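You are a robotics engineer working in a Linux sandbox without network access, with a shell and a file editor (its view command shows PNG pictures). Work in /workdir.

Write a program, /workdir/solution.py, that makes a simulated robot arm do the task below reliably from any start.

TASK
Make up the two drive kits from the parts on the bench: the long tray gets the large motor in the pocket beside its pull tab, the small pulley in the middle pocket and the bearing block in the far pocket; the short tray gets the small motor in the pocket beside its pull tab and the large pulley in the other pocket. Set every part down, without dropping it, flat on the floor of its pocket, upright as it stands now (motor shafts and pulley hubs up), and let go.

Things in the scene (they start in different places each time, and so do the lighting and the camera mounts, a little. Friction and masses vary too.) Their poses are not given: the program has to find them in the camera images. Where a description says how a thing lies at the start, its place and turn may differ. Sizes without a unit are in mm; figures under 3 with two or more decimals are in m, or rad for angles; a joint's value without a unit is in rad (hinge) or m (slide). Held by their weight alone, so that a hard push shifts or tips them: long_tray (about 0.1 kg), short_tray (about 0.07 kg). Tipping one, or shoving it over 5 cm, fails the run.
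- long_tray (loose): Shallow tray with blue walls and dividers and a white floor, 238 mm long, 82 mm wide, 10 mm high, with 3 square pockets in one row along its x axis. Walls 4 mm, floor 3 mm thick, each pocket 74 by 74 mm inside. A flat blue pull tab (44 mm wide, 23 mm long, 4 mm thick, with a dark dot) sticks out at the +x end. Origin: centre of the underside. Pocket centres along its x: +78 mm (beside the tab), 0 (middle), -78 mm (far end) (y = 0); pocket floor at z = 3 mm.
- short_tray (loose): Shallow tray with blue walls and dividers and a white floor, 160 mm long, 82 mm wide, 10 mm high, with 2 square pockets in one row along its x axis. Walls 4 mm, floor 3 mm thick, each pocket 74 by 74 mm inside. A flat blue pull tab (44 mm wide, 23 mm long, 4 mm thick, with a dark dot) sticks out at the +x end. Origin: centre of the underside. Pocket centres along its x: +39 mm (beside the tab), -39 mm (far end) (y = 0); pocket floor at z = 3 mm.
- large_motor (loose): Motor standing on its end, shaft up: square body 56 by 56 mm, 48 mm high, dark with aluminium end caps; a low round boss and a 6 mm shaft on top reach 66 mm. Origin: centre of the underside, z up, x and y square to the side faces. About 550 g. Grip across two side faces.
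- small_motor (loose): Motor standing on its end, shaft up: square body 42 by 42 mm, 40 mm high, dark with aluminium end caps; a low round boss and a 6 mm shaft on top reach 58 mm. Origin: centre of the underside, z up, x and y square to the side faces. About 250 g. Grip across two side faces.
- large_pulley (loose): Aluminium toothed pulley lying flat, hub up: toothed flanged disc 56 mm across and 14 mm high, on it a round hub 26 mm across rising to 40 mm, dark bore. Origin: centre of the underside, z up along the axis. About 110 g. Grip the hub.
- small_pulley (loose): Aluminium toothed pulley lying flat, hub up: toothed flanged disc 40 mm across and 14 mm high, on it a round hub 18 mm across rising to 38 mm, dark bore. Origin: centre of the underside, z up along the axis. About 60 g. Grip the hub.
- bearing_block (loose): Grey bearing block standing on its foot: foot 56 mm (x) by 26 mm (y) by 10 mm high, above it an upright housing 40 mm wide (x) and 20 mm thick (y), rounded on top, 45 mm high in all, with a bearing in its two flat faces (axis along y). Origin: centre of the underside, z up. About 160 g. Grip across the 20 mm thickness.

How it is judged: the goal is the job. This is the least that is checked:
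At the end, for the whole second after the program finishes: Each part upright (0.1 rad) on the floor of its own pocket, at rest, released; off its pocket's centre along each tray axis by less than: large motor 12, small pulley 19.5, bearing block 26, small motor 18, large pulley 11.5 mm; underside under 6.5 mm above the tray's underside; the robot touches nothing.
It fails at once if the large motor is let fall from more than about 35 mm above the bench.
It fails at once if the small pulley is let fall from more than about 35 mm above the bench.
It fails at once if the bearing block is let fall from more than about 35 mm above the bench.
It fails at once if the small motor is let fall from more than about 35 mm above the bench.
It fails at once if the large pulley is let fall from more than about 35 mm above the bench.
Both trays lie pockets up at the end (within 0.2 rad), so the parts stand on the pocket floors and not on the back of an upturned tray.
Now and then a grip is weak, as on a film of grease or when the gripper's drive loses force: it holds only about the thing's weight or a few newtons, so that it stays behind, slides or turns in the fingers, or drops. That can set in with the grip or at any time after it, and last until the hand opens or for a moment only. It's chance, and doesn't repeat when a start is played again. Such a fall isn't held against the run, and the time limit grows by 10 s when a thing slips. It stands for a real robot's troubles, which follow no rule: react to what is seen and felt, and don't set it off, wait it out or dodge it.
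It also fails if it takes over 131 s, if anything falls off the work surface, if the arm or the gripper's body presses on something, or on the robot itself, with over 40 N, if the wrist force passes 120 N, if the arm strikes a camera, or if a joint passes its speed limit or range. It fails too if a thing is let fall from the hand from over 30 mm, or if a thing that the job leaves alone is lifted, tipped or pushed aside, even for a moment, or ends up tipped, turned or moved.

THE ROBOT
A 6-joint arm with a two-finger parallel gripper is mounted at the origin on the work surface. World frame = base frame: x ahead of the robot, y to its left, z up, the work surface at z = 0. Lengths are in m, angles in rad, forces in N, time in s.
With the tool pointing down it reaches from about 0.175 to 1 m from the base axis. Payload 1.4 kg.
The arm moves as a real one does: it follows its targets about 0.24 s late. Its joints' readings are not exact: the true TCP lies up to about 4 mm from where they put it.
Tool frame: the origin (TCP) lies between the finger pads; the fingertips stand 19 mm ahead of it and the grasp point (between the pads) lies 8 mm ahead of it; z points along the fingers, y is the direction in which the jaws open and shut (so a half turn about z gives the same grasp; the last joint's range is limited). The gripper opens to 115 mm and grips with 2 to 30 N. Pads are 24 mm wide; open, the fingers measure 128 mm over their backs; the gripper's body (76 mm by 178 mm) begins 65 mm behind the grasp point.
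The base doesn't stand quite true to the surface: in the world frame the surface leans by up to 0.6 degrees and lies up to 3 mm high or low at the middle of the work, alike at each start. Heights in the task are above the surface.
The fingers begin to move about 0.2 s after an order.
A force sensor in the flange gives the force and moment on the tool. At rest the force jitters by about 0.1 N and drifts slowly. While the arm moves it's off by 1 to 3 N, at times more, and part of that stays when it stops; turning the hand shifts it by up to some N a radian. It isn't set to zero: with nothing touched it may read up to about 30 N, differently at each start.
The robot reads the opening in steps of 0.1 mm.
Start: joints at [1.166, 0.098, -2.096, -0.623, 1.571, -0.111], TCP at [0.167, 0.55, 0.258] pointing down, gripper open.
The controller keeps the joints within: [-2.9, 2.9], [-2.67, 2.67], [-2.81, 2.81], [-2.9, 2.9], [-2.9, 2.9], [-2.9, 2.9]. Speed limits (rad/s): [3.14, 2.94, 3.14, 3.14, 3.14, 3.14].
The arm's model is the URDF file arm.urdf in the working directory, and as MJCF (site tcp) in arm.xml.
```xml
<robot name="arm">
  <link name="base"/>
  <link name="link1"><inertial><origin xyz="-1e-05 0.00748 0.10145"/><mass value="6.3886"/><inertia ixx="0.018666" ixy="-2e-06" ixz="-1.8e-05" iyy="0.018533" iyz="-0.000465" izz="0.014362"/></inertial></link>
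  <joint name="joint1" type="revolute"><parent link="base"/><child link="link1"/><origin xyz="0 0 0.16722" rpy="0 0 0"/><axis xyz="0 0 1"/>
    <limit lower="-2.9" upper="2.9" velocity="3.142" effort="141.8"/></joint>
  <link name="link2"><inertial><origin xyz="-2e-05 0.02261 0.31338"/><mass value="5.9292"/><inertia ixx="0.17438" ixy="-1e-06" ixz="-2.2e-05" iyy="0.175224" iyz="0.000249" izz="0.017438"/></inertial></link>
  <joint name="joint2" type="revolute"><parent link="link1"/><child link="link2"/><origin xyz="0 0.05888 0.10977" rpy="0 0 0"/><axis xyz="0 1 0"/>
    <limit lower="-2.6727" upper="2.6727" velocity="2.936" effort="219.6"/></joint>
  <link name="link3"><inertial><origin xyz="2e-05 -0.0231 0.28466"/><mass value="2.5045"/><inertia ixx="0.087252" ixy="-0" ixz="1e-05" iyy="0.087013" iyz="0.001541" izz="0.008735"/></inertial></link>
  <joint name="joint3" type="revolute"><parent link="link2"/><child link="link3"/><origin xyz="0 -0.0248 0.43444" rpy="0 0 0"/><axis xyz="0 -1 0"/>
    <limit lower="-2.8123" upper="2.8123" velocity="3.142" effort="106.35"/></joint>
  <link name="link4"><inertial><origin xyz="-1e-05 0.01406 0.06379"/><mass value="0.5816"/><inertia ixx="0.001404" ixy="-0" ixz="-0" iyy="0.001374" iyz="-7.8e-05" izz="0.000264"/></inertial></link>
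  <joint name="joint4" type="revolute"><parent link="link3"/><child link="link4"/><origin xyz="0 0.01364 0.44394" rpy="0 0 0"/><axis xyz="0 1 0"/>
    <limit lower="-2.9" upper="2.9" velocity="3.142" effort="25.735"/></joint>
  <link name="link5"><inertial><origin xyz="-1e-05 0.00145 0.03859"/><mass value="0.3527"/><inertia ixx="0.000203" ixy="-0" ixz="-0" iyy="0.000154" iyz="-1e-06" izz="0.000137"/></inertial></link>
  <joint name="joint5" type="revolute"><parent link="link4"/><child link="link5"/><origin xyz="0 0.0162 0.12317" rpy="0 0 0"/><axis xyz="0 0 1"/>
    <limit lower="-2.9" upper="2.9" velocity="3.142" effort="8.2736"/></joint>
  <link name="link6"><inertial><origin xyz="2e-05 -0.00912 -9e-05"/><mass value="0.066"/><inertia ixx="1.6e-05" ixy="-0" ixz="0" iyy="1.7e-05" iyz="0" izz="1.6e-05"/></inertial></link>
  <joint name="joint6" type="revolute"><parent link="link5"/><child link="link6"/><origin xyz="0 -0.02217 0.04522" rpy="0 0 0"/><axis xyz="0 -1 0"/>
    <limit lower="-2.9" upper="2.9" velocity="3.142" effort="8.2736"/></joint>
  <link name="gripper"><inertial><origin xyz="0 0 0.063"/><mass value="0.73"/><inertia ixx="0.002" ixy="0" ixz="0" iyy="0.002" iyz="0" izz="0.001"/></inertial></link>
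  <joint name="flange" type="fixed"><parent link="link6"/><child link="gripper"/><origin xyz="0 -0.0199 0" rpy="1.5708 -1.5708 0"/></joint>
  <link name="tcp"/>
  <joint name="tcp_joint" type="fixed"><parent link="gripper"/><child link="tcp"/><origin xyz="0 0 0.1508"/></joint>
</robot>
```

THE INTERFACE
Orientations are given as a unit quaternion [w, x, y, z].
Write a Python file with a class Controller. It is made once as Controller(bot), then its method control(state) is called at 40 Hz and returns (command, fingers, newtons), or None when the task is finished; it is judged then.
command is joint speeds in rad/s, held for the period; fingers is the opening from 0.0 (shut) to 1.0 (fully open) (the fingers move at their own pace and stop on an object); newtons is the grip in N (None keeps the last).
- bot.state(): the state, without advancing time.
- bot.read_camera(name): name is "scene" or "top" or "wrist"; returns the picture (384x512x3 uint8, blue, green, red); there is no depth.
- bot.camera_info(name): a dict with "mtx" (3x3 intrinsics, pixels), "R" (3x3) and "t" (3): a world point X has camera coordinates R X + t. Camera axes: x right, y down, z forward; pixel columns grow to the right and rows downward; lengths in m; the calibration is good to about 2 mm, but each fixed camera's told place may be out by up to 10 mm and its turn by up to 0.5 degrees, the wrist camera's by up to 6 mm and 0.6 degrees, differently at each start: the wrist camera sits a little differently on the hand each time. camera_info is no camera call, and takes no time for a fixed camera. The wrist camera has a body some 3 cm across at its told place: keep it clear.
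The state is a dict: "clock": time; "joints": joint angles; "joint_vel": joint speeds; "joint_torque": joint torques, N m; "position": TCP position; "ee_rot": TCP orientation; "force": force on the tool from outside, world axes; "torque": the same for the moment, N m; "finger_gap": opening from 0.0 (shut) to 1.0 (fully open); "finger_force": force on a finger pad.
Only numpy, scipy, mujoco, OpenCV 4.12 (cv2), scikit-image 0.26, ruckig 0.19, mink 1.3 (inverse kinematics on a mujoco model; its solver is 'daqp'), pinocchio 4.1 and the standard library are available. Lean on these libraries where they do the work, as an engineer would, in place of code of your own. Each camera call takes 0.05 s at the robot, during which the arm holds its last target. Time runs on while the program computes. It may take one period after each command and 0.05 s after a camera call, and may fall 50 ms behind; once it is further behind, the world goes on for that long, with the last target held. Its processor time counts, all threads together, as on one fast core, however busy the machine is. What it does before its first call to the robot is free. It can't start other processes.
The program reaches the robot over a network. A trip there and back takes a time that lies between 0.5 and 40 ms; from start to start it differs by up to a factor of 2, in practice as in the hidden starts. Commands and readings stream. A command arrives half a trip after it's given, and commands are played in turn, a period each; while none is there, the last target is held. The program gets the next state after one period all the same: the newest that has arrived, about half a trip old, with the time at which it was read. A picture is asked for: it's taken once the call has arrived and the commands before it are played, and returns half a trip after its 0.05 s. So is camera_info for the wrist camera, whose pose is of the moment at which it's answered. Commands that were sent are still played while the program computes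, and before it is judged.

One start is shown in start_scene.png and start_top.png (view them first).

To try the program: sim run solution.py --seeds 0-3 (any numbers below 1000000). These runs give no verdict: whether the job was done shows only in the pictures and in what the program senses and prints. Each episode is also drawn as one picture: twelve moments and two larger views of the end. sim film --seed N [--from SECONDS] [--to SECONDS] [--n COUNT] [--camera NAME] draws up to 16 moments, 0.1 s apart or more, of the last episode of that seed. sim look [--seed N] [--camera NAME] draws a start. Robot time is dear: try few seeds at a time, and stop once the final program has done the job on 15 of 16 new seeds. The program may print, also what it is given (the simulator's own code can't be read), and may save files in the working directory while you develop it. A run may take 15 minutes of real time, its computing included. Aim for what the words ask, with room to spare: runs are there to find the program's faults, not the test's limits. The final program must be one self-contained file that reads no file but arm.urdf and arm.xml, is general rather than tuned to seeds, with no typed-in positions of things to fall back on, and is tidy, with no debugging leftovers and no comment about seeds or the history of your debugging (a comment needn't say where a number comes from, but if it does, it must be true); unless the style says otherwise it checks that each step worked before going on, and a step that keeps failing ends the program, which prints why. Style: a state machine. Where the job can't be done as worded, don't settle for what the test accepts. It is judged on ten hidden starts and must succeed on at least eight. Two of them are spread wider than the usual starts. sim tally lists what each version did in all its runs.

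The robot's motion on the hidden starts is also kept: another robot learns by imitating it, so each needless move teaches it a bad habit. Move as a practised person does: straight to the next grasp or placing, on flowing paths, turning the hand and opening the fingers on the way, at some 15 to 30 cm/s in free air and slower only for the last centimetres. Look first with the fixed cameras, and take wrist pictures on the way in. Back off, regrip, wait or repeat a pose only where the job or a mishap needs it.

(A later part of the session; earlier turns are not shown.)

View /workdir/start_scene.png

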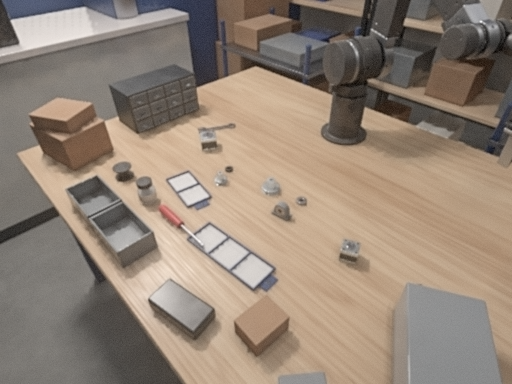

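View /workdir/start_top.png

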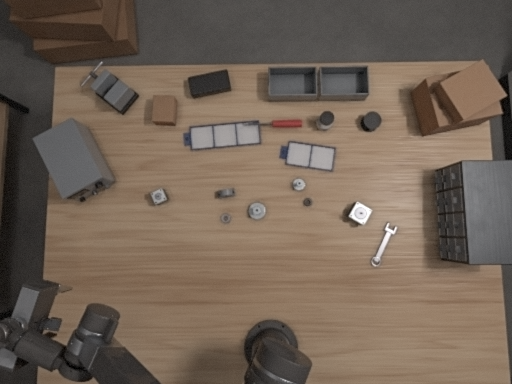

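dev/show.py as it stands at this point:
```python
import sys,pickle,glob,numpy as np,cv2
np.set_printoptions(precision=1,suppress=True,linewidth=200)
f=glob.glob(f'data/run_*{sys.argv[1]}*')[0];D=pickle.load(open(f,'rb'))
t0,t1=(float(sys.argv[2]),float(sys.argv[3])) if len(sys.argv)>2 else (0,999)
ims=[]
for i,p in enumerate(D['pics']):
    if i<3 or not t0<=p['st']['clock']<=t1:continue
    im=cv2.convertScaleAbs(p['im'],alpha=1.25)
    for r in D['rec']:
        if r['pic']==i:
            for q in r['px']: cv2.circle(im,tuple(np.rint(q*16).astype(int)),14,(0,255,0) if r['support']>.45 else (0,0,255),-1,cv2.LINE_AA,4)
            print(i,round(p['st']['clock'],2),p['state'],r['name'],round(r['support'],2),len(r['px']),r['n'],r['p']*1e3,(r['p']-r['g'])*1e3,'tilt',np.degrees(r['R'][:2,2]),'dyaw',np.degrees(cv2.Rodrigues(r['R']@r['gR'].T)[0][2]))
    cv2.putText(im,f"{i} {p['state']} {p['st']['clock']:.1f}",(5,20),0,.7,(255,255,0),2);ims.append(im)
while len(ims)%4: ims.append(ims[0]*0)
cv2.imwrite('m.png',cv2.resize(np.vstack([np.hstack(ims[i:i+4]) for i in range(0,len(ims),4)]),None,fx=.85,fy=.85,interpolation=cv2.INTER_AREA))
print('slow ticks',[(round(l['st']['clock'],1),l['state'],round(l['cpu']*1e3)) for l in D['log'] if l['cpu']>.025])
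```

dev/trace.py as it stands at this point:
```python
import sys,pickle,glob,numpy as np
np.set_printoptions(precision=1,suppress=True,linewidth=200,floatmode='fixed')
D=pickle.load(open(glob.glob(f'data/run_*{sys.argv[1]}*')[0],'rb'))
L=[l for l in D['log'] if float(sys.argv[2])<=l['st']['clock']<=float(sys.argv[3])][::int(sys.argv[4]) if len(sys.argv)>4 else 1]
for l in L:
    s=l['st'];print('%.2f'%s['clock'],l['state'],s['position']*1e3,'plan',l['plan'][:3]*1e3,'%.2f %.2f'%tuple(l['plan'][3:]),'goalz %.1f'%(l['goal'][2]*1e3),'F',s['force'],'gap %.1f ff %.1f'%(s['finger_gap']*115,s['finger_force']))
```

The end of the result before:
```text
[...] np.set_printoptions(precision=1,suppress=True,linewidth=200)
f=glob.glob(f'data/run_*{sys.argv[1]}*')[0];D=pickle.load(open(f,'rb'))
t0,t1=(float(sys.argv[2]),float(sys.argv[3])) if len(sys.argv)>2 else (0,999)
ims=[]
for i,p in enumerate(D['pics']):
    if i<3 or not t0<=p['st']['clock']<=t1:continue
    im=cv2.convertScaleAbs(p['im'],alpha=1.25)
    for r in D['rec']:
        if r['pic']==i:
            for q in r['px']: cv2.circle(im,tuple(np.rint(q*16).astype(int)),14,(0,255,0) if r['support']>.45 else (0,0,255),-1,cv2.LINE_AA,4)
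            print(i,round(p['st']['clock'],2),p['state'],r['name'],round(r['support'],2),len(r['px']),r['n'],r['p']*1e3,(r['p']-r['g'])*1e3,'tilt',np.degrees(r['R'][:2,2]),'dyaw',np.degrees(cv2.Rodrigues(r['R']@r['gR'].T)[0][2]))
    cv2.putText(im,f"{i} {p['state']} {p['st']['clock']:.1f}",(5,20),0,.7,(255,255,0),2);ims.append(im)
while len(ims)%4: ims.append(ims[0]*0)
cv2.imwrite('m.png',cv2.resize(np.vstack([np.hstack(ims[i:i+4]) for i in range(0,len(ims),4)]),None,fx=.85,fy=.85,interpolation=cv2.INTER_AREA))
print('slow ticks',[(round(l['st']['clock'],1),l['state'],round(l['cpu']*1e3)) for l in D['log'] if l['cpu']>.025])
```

```bash
cd /workdir && OMP_NUM_THREADS=1 python dev/show.py 18359617 63 77; OMP_NUM_THREADS=1 python dev/trace.py 18359617 68.6 72 6
```

View /workdir/m.png

```bash
cd /workdir && sim run dev/dbg.py --seeds 140,143,41
```

```text
24 66.68 RELEASE bearing block 0.6 80 1 [554.  366.1   9.5] [ 0.   4.4 -0.4] tilt [0. 0.] dyaw [3.9]
25 67.44 APPROACH bearing block 0.61 80 5 [551.4 369.3   9.6] [-2.6  3.2  0.1] tilt [0.1 0. ] dyaw [-6.7]
26 69.65 LIFT bearing block 0.36 81 1 [-0.4  0.  35.8] [-0.7  0.  -0.8] tilt [-0. -0.] dyaw [0.]
26 69.65 LIFT bearing block 0.73 94 21 [ 6.3  0.9 52.2] [ 6.1  0.9 15.6] tilt [-0.  -0.3] dyaw [0.6]
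27 71.48 RELEASE bearing block 0.7 123 1 [571.4 217.6  -6. ] [ 1.7 -0.   0.5] tilt [0.1 0.1] dyaw [-0.2]
28 73.17 LIFT bearing block 0.69 82 1 [-0.5  0.2 35.8] [-0.4  0.2 -0.3] tilt [ 0.  -0.1] dyaw [0.4]
29 75.18 CARRY bearing block 0.69 81 1 [-0.7  0.2 35.5] [-0.2 -0.  -0.2] tilt [ 0.1 -0.2] dyaw [0.]
29 75.18 CARRY long tray 0.73 169 4 [ 673.9 -155.5   -5.8] [-0.1 -0.8  0.2] tilt [ 0.1 -0.1] dyaw [0.1]
30 76.72 RELEASE long tray 0.73 114 4 [ 674.9 -155.5   -6.4] [ 1.   0.  -0.6] tilt [ 0.1 -0.2] dyaw [-0.2]
30 76.72 RELEASE bearing block 0.69 114 1 [ 686.7 -233.8   -3.4] [ 1.  -0.3  1.6] tilt [-0. -0.] dyaw [-1.2]
slow ticks [(0.0, 'SURVEY', 861), (24.2, 'SEARCH', 28), (24.8, 'SEARCH', 128), (25.5, 'GRIP', 181), (35.9, 'RELEASE', 25), (37.7, 'APPROACH', 25), (44.6, 'SEARCH', 41), (45.2, 'SEARCH', 29), (45.2, 'SEARCH', 38), (45.2, 'SEARCH', 40), (45.2, 'SEARCH', 32), (47.2, 'SEARCH', 68), (48.4, 'GRIP', 92), (52.8, 'SEARCH', 31), (53.0, 'SEARCH', 25), (53.0, 'SEARCH', 26), (53.2, 'SEARCH', 25), (53.2, 'SEARCH', 26), (53.3, 'SEARCH', 26), (55.4, 'SEARCH', 102), (56.6, 'SEARCH', 108), (58.2, 'SEARCH', 32), (58.2, 'SEARCH', 47), (58.2, 'SEARCH', 44), (58.3, 'SEARCH', 40), (58.3, 'SEARCH', 35), (58.4, 'SEARCH', 30), (58.4, 'SEARCH', 33), (58.4, 'SEARCH', 39), (58.4, 'SEARCH', 38), (58.5, 'SEARCH', 35), (58.5, 'SEARCH', 31), (58.5, 'SEARCH', 33), (58.5, 'SEARCH', 25), (58.6, 'SEARCH', 32), (58.6, 'SEARCH', 27), (58.6, 'SEARCH', 29), (58.6, 'SEARCH', 34), (58.7, 'SEARCH', 34), (58.7, 'SEARCH', 31), (58.7, 'SEARCH', 38), (58.7, 'SEARCH', 40), (58.8, 'SEARCH', 36), (58.8, 'SEARCH', 34), (58.8, 'SEARCH', 36), (58.8, 'SEARCH', 42), (58.9, 'SEARCH', 33), (58.9, 'SEARCH', 32), (58.9, 'SEARCH', 38), (58.9, 'SEARCH', 37), (59.0, 'SEARCH', 34), (59.0, 'SEARCH', 32), (59.0, 'SEARCH', 32), (59.0, 'SEARCH', 26), (59.1, 'SEARCH', 27), (59.1, 'SEARCH', 26), (59.1, 'SEARCH', 31), (59.1, 'SEARCH', 29), (59.2, 'SEARCH', 32), (59.2, 'SEARCH', 28), (59.2, 'SEARCH', 36), (59.2, 'SEARCH', 32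), (59.3, 'SEARCH', 33), (59.3, 'SEARCH', 27), (59.3, 'SEARCH', 28), (59.4, 'SEARCH', 30), (59.4, 'SEARCH', 30), (59.4, 'SEARCH', 32), (59.4, 'SEARCH', 27), (59.5, 'SEARCH', 32), (59.5, 'SEARCH', 28), (59.5, 'SEARCH', 30), (59.5, 'SEARCH', 27), (60.8, 'SEARCH', 102), (62.0, 'GRIP', 196), (69.9, 'LIFT', 31), (85.7, 'SEARCH', 60), (85.8, 'SEARCH', 34), (85.8, 'SEARCH', 30), (85.8, 'SEARCH', 35), (85.8, 'SEARCH', 29), (85.9, 'SEARCH', 30), (85.9, 'SEARCH', 43), (85.9, 'SEARCH', 33), (86.0, 'SEARCH', 34), (86.0, 'SEARCH', 35), (86.0, 'SEARCH', 42), (86.0, 'SEARCH', 33), (86.0, 'SEARCH', 35), (86.1, 'SEARCH', 30), (86.1, 'SEARCH', 32), (86.1, 'SEARCH', 31), (86.2, 'SEARCH', 27), (86.2, 'SEARCH', 28), (87.0, 'SEARCH', 83), (87.6, 'GRIP', 114), (94.5, 'SEARCH', 38), (94.6, 'SEARCH', 37), (98.3, 'CARRY', 31)]
68.62 GRIP [551.4 370.3  55.4] plan [551.4 369.3  44.6] -1.12 0.00 goalz 44.6 F [  4.5 -11.9  -1.2] gap 40.0 ff 0.0
68.77 GRIP [551.7 370.2  48.7] plan [551.4 369.3  44.6] -1.12 0.00 goalz 44.6 F [  5.1 -12.0  -1.1] gap 40.0 ff 0.0
68.92 GRIP [552.0 370.0  46.4] plan [551.4 369.3  44.6] -1.12 0.00 goalz 44.6 F [  5.4 -11.7  -0.8] gap 34.6 ff 0.0
69.07 GRIP [552.3 370.0  46.2] plan [551.4 369.3  44.6] -1.12 0.00 goalz 44.6 F [  4.1 -11.4  -0.3] gap 19.9 ff 24.9
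69.22 LIFT [552.5 370.1  46.2] plan [552.1 366.1  47.9] -1.12 0.00 goalz 33.6 F [  3.8 -11.8   1.8] gap 19.9 ff 25.0
69.37 LIFT [552.9 369.1  46.2] plan [555.7 349.8  64.2] -1.13 0.00 goalz 33.6 F [  5.4 -11.6  -2.7] gap 19.9 ff 24.9
69.52 LIFT [553.3 359.7  52.0] plan [562.4 319.6  84.9] -1.15 0.00 goalz 33.6 F [  4.5 -10.9  -4.0] gap 19.9 ff 24.9
69.72 LIFT [561.9 329.4  79.3] plan [570.4 283.0  94.0] -1.17 0.00 goalz 33.6 F [  4.9 -11.9  -1.4] gap 19.9 ff 24.9
69.88 LIFT [568.0 304.5  90.9] plan [578.5 246.4  94.3] -1.19 0.00 goalz 33.6 F [  4.9 -11.8  -2.4] gap 19.9 ff 24.9
70.03 SET_DOWN [574.3 272.4  93.7] plan [580.2 230.0  92.4] -1.19 0.00 goalz 46.9 F [  5.8 -12.0  -3.7] gap 19.9 ff 24.9
70.17 SET_DOWN [579.6 244.3  94.1] plan [571.1 225.5  78.4] -1.19 0.00 goalz 46.9 F [  4.8 -12.6  -1.6] gap 19.9 ff 24.9
70.33 SET_DOWN [577.9 232.2  89.3] plan [566.8 223.4  58.9] -1.19 0.00 goalz 46.9 F [  6.0 -11.8  -1.4] gap 19.9 ff 24.9
70.47 SET_DOWN [570.7 226.8  72.8] plan [566.8 223.4  50.2] -1.19 0.00 goalz 46.9 F [  5.1 -12.0  -2.8] gap 19.9 ff 24.9
70.62 SET_DOWN [567.4 224.6  56.4] plan [566.8 223.4  48.1] -1.19 0.00 goalz 46.9 F [  4.4 -12.2  -3.0] gap 19.9 ff 24.9
70.78 SET_DOWN [567.7 224.1  50.8] plan [566.8 223.4  45.8] -1.19 0.00 goalz 46.9 F [  4.9 -12.0  -3.5] gap 19.9 ff 24.9
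70.92 SET_DOWN [568.3 224.1  49.3] plan [566.8 223.4  43.6] -1.19 0.00 goalz 46.9 F [  5.0 -12.1  -2.9] gap 19.9 ff 24.9
71.08 SET_DOWN [568.1 223.8  46.7] plan [566.8 223.4  41.3] -1.19 0.00 goalz 46.9 F [  3.8 -12.0  -3.7] gap 19.9 ff 24.9
71.22 RELEASE [569.2 224.1  45.7] plan [566.8 223.4  45.8] -1.19 0.00 goalz 46.9 F [  1.2 -12.7  11.6] gap 19.9 ff 25.1
71.38 RELEASE [568.7 224.0  45.5] plan [566.8 223.4  45.8] -1.19 0.00 goalz 46.9 F [  4.0 -11.9  -1.8] gap 22.4 ff 0.0
71.58 GRIP [567.8 223.7  45.8] plan [567.1 223.1  45.8] -1.20 0.00 goalz 29.0 F [  5.1 -12.0  -1.4] gap 39.5 ff 0.0
71.73 GRIP [567.9 223.5  46.2] plan [570.5 218.8  45.7] -1.21 0.00 goalz 29.0 F [  5.1 -12.0  -1.3] gap 40.0 ff 0.0
71.88 GRIP [568.8 221.3  46.1] plan [571.4 217.7  40.9] -1.21 0.00 goalz 29.0 F [  4.7 -12.0  -1.5] gap 40.0 ff 0.0
```

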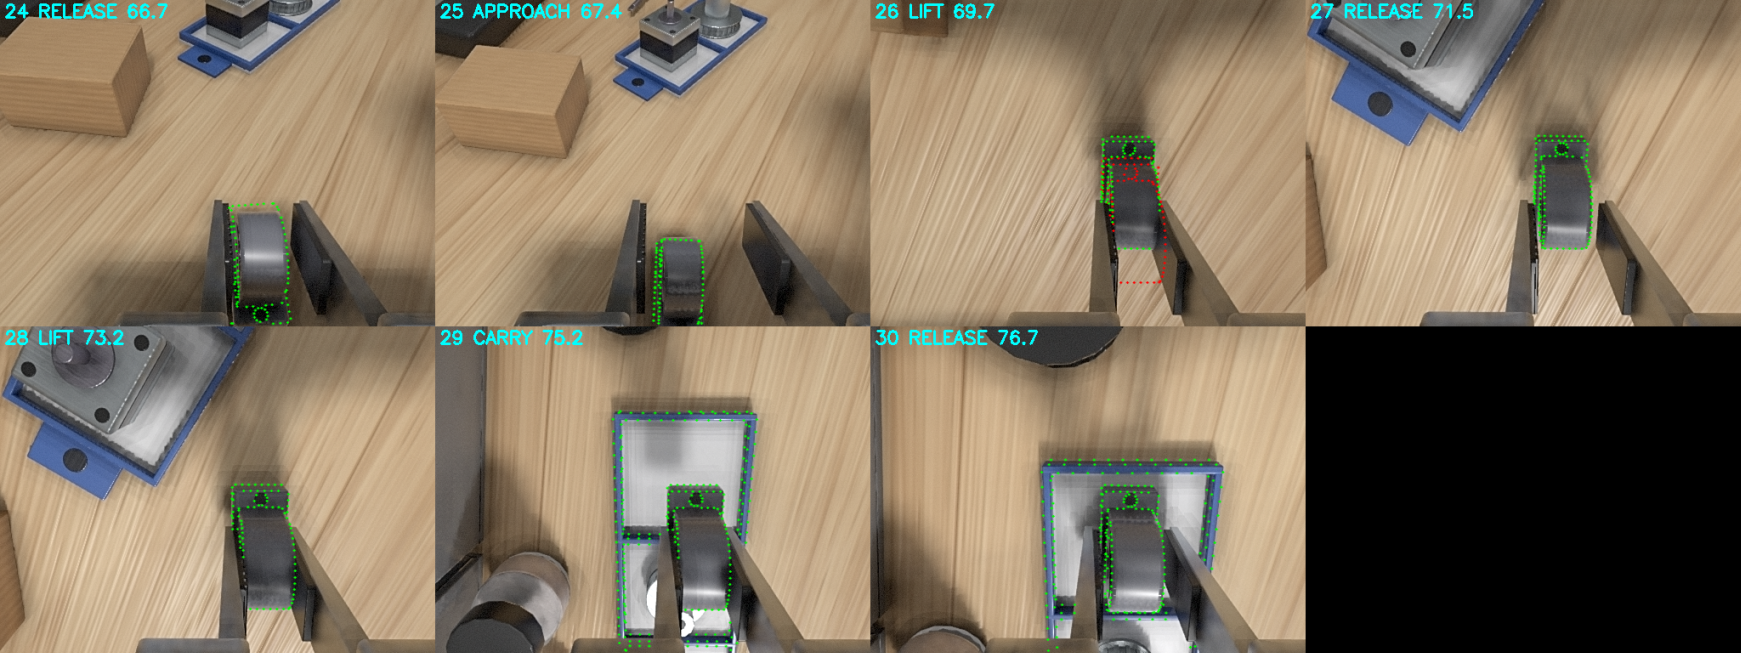

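```text
seed 140: ran (38.77 s, 0.72 s of it while the program computed)
  peaks (forces smoothed over 0.04 s; joint_speed as a share of its limit): {'wrist_N': 9.38, 'joint_speed': 0.52}
  printed:
    tag 18518052_1877
      8.9 s  small pulley: seated, +0.5 and -2.1 mm off the centre
     16.3 s  large pulley: seated, -0.6 and -2.8 mm off the centre
     22.7 s  small motor: seated, -0.4 and -3.6 mm off the centre
     30.3 s  bearing block: seated, -2.9 and -2.0 mm off the centre
     36.3 s  large motor: seated, -1.8 and -2.6 mm off the centre
     37.5 s  both kits are made up
seed 143: stopped at 28.83 s: the arm or the gripper's body pressed on something with over 40 N (gripper body/arm wrist3 on small_parts_drawers_c0) (28.83 s, 0.72 s of it while the program computed)
  peaks (forces smoothed over 0.04 s; joint_speed as a share of its limit): {'wrist_N': 56.73, 'joint_speed': 0.47}
  printed:
    tag 18517995_1881
      8.1 s  small pulley: seated, -0.6 and -2.3 mm off the centre
     14.0 s  large motor: seated, -0.6 and -3.6 mm off the centre
     20.1 s  bearing block: seated, +1.5 and -2.7 mm off the centre
     26.2 s  large pulley: seated, +2.3 and -1.8 mm off the centre
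     28.8 s  small motor: the hand bumped into something on the way to it
seed 41: ran (39.04 s, 0.78 s of it while the program computed)
  peaks (forces smoothed over 0.04 s; joint_speed as a share of its limit): {'wrist_N': 11.43, 'joint_speed': 0.48}
  printed:
    tag 18518172_1878
      8.9 s  small pulley: seated, +0.7 and +1.4 mm off the centre
     12.6 s  bearing block: the grip has gone weak
     17.6 s  bearing block: seated, -1.0 and -0.8 mm off the centre
     23.8 s  large pulley: seated, -0.5 and -2.9 mm off the centre
     29.6 s  small motor: seated, -0.9 and -1.7 mm off the centre
     36.6 s  large motor: seated, +0.0 and -2.0 mm off the centre
     37.7 s  both kits are made up
seed 41 drawn, picture: /workdir/pics/film_38_41.png
seed 140 drawn, picture: /workdir/pics/film_38_140.png
seed 143 drawn, picture: /workdir/pics/film_38_143.png
3 run
```

View /workdir/pics/film_38_143.png

```bash
cd /workdir && cat dev/t6.py; OMP_NUM_THREADS=1 python dev/trace.py 18517995 26.2 29 4; OMP_NUM_THREADS=1 python dev/show.py 18517995 26 29
```

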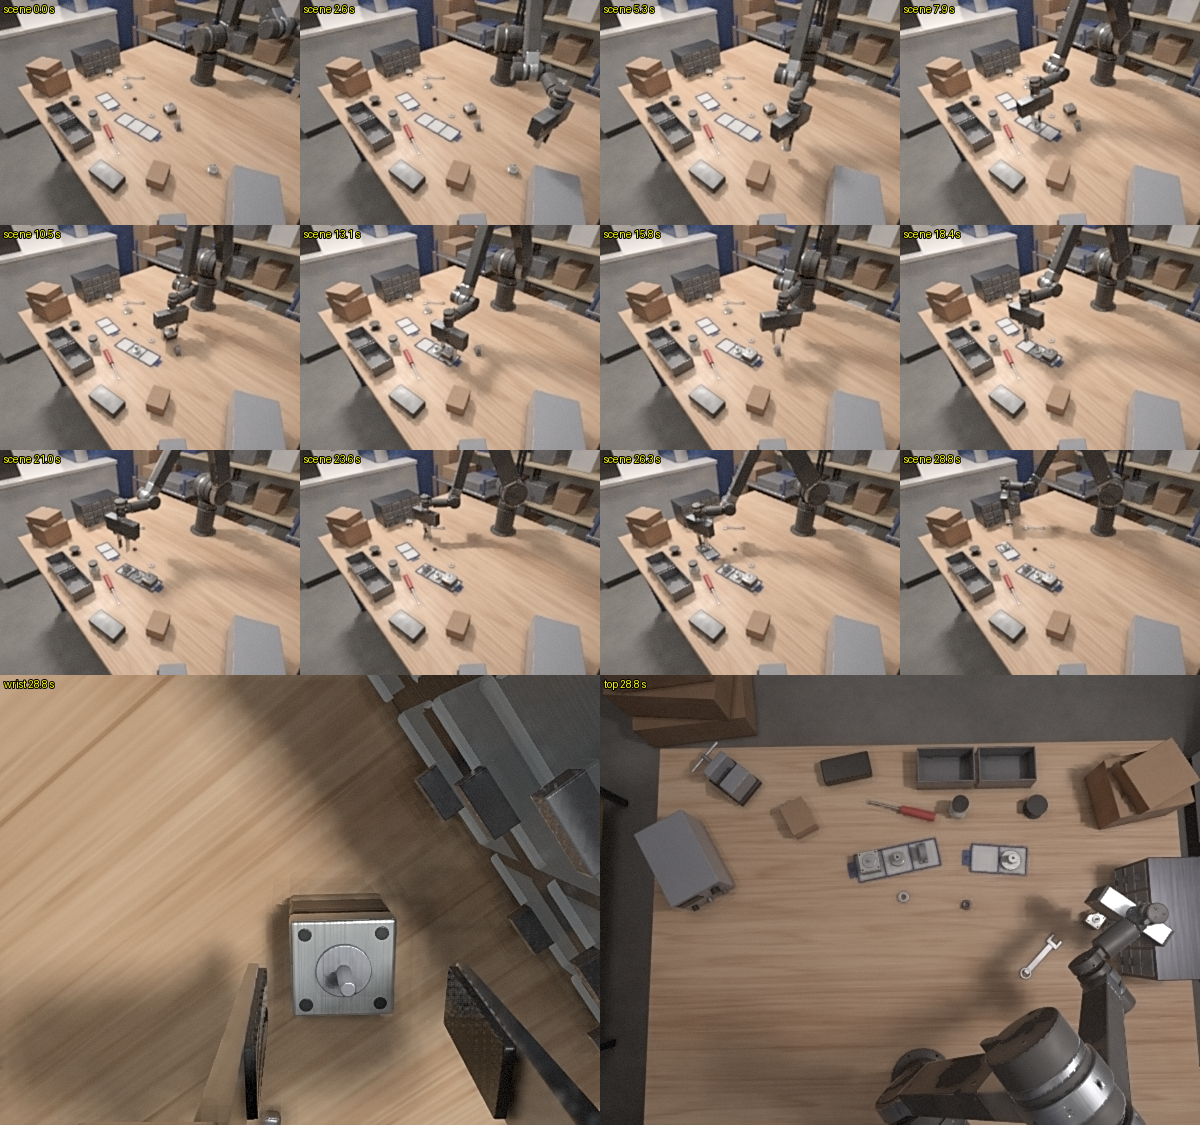

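```text
import sys;sys.path.insert(0,'.')
from solution import *
import pickle,glob,time
out=[]
for f in sorted(glob.glob('data/snap*')):
    d=pickle.load(open(f,'rb'))
    top,scene=[View(d[n][0],d[n][1]['mtx'],Pose(d[n][1]['t'],d[n][1]['R']).inv) for n in('top','scene')]
    B=Bench();t=time.process_time();print(B.survey(top,scene),round(time.process_time()-t,2),end=' ');B.draw()
    im=cv2.applyColorMap(np.clip(B.heights*1500,0,255).astype(np.uint8),cv2.COLORMAP_TURBO)[::-1,::-1]
    out.append(cv2.resize(im,None,fx=.9,fy=.9,interpolation=0))
cv2.imwrite('m.png',np.vstack([np.hstack(out[i:i+3]) for i in range(0,12,3)]))
Traceback (most recent call last):
  File "/workdir/dev/trace.py", line 3, in <module>
    D=pickle.load(open(glob.glob(f'data/run_*{sys.argv[1]}*')[0],'rb'))
                       ~~~~~~~~~~~~~~~~~~~~~~~~~~~~~~~~~~~~~~^^^
IndexError: list index out of range
Traceback (most recent call last):
  File "/workdir/dev/show.py", line 3, in <module>
    f=glob.glob(f'data/run_*{sys.argv[1]}*')[0];D=pickle.load(open(f,'rb'))
      ~~~~~~~~~~~~~~~~~~~~~~~~~~~~~~~~~~~~~~^^^
IndexError: list index out of range
```

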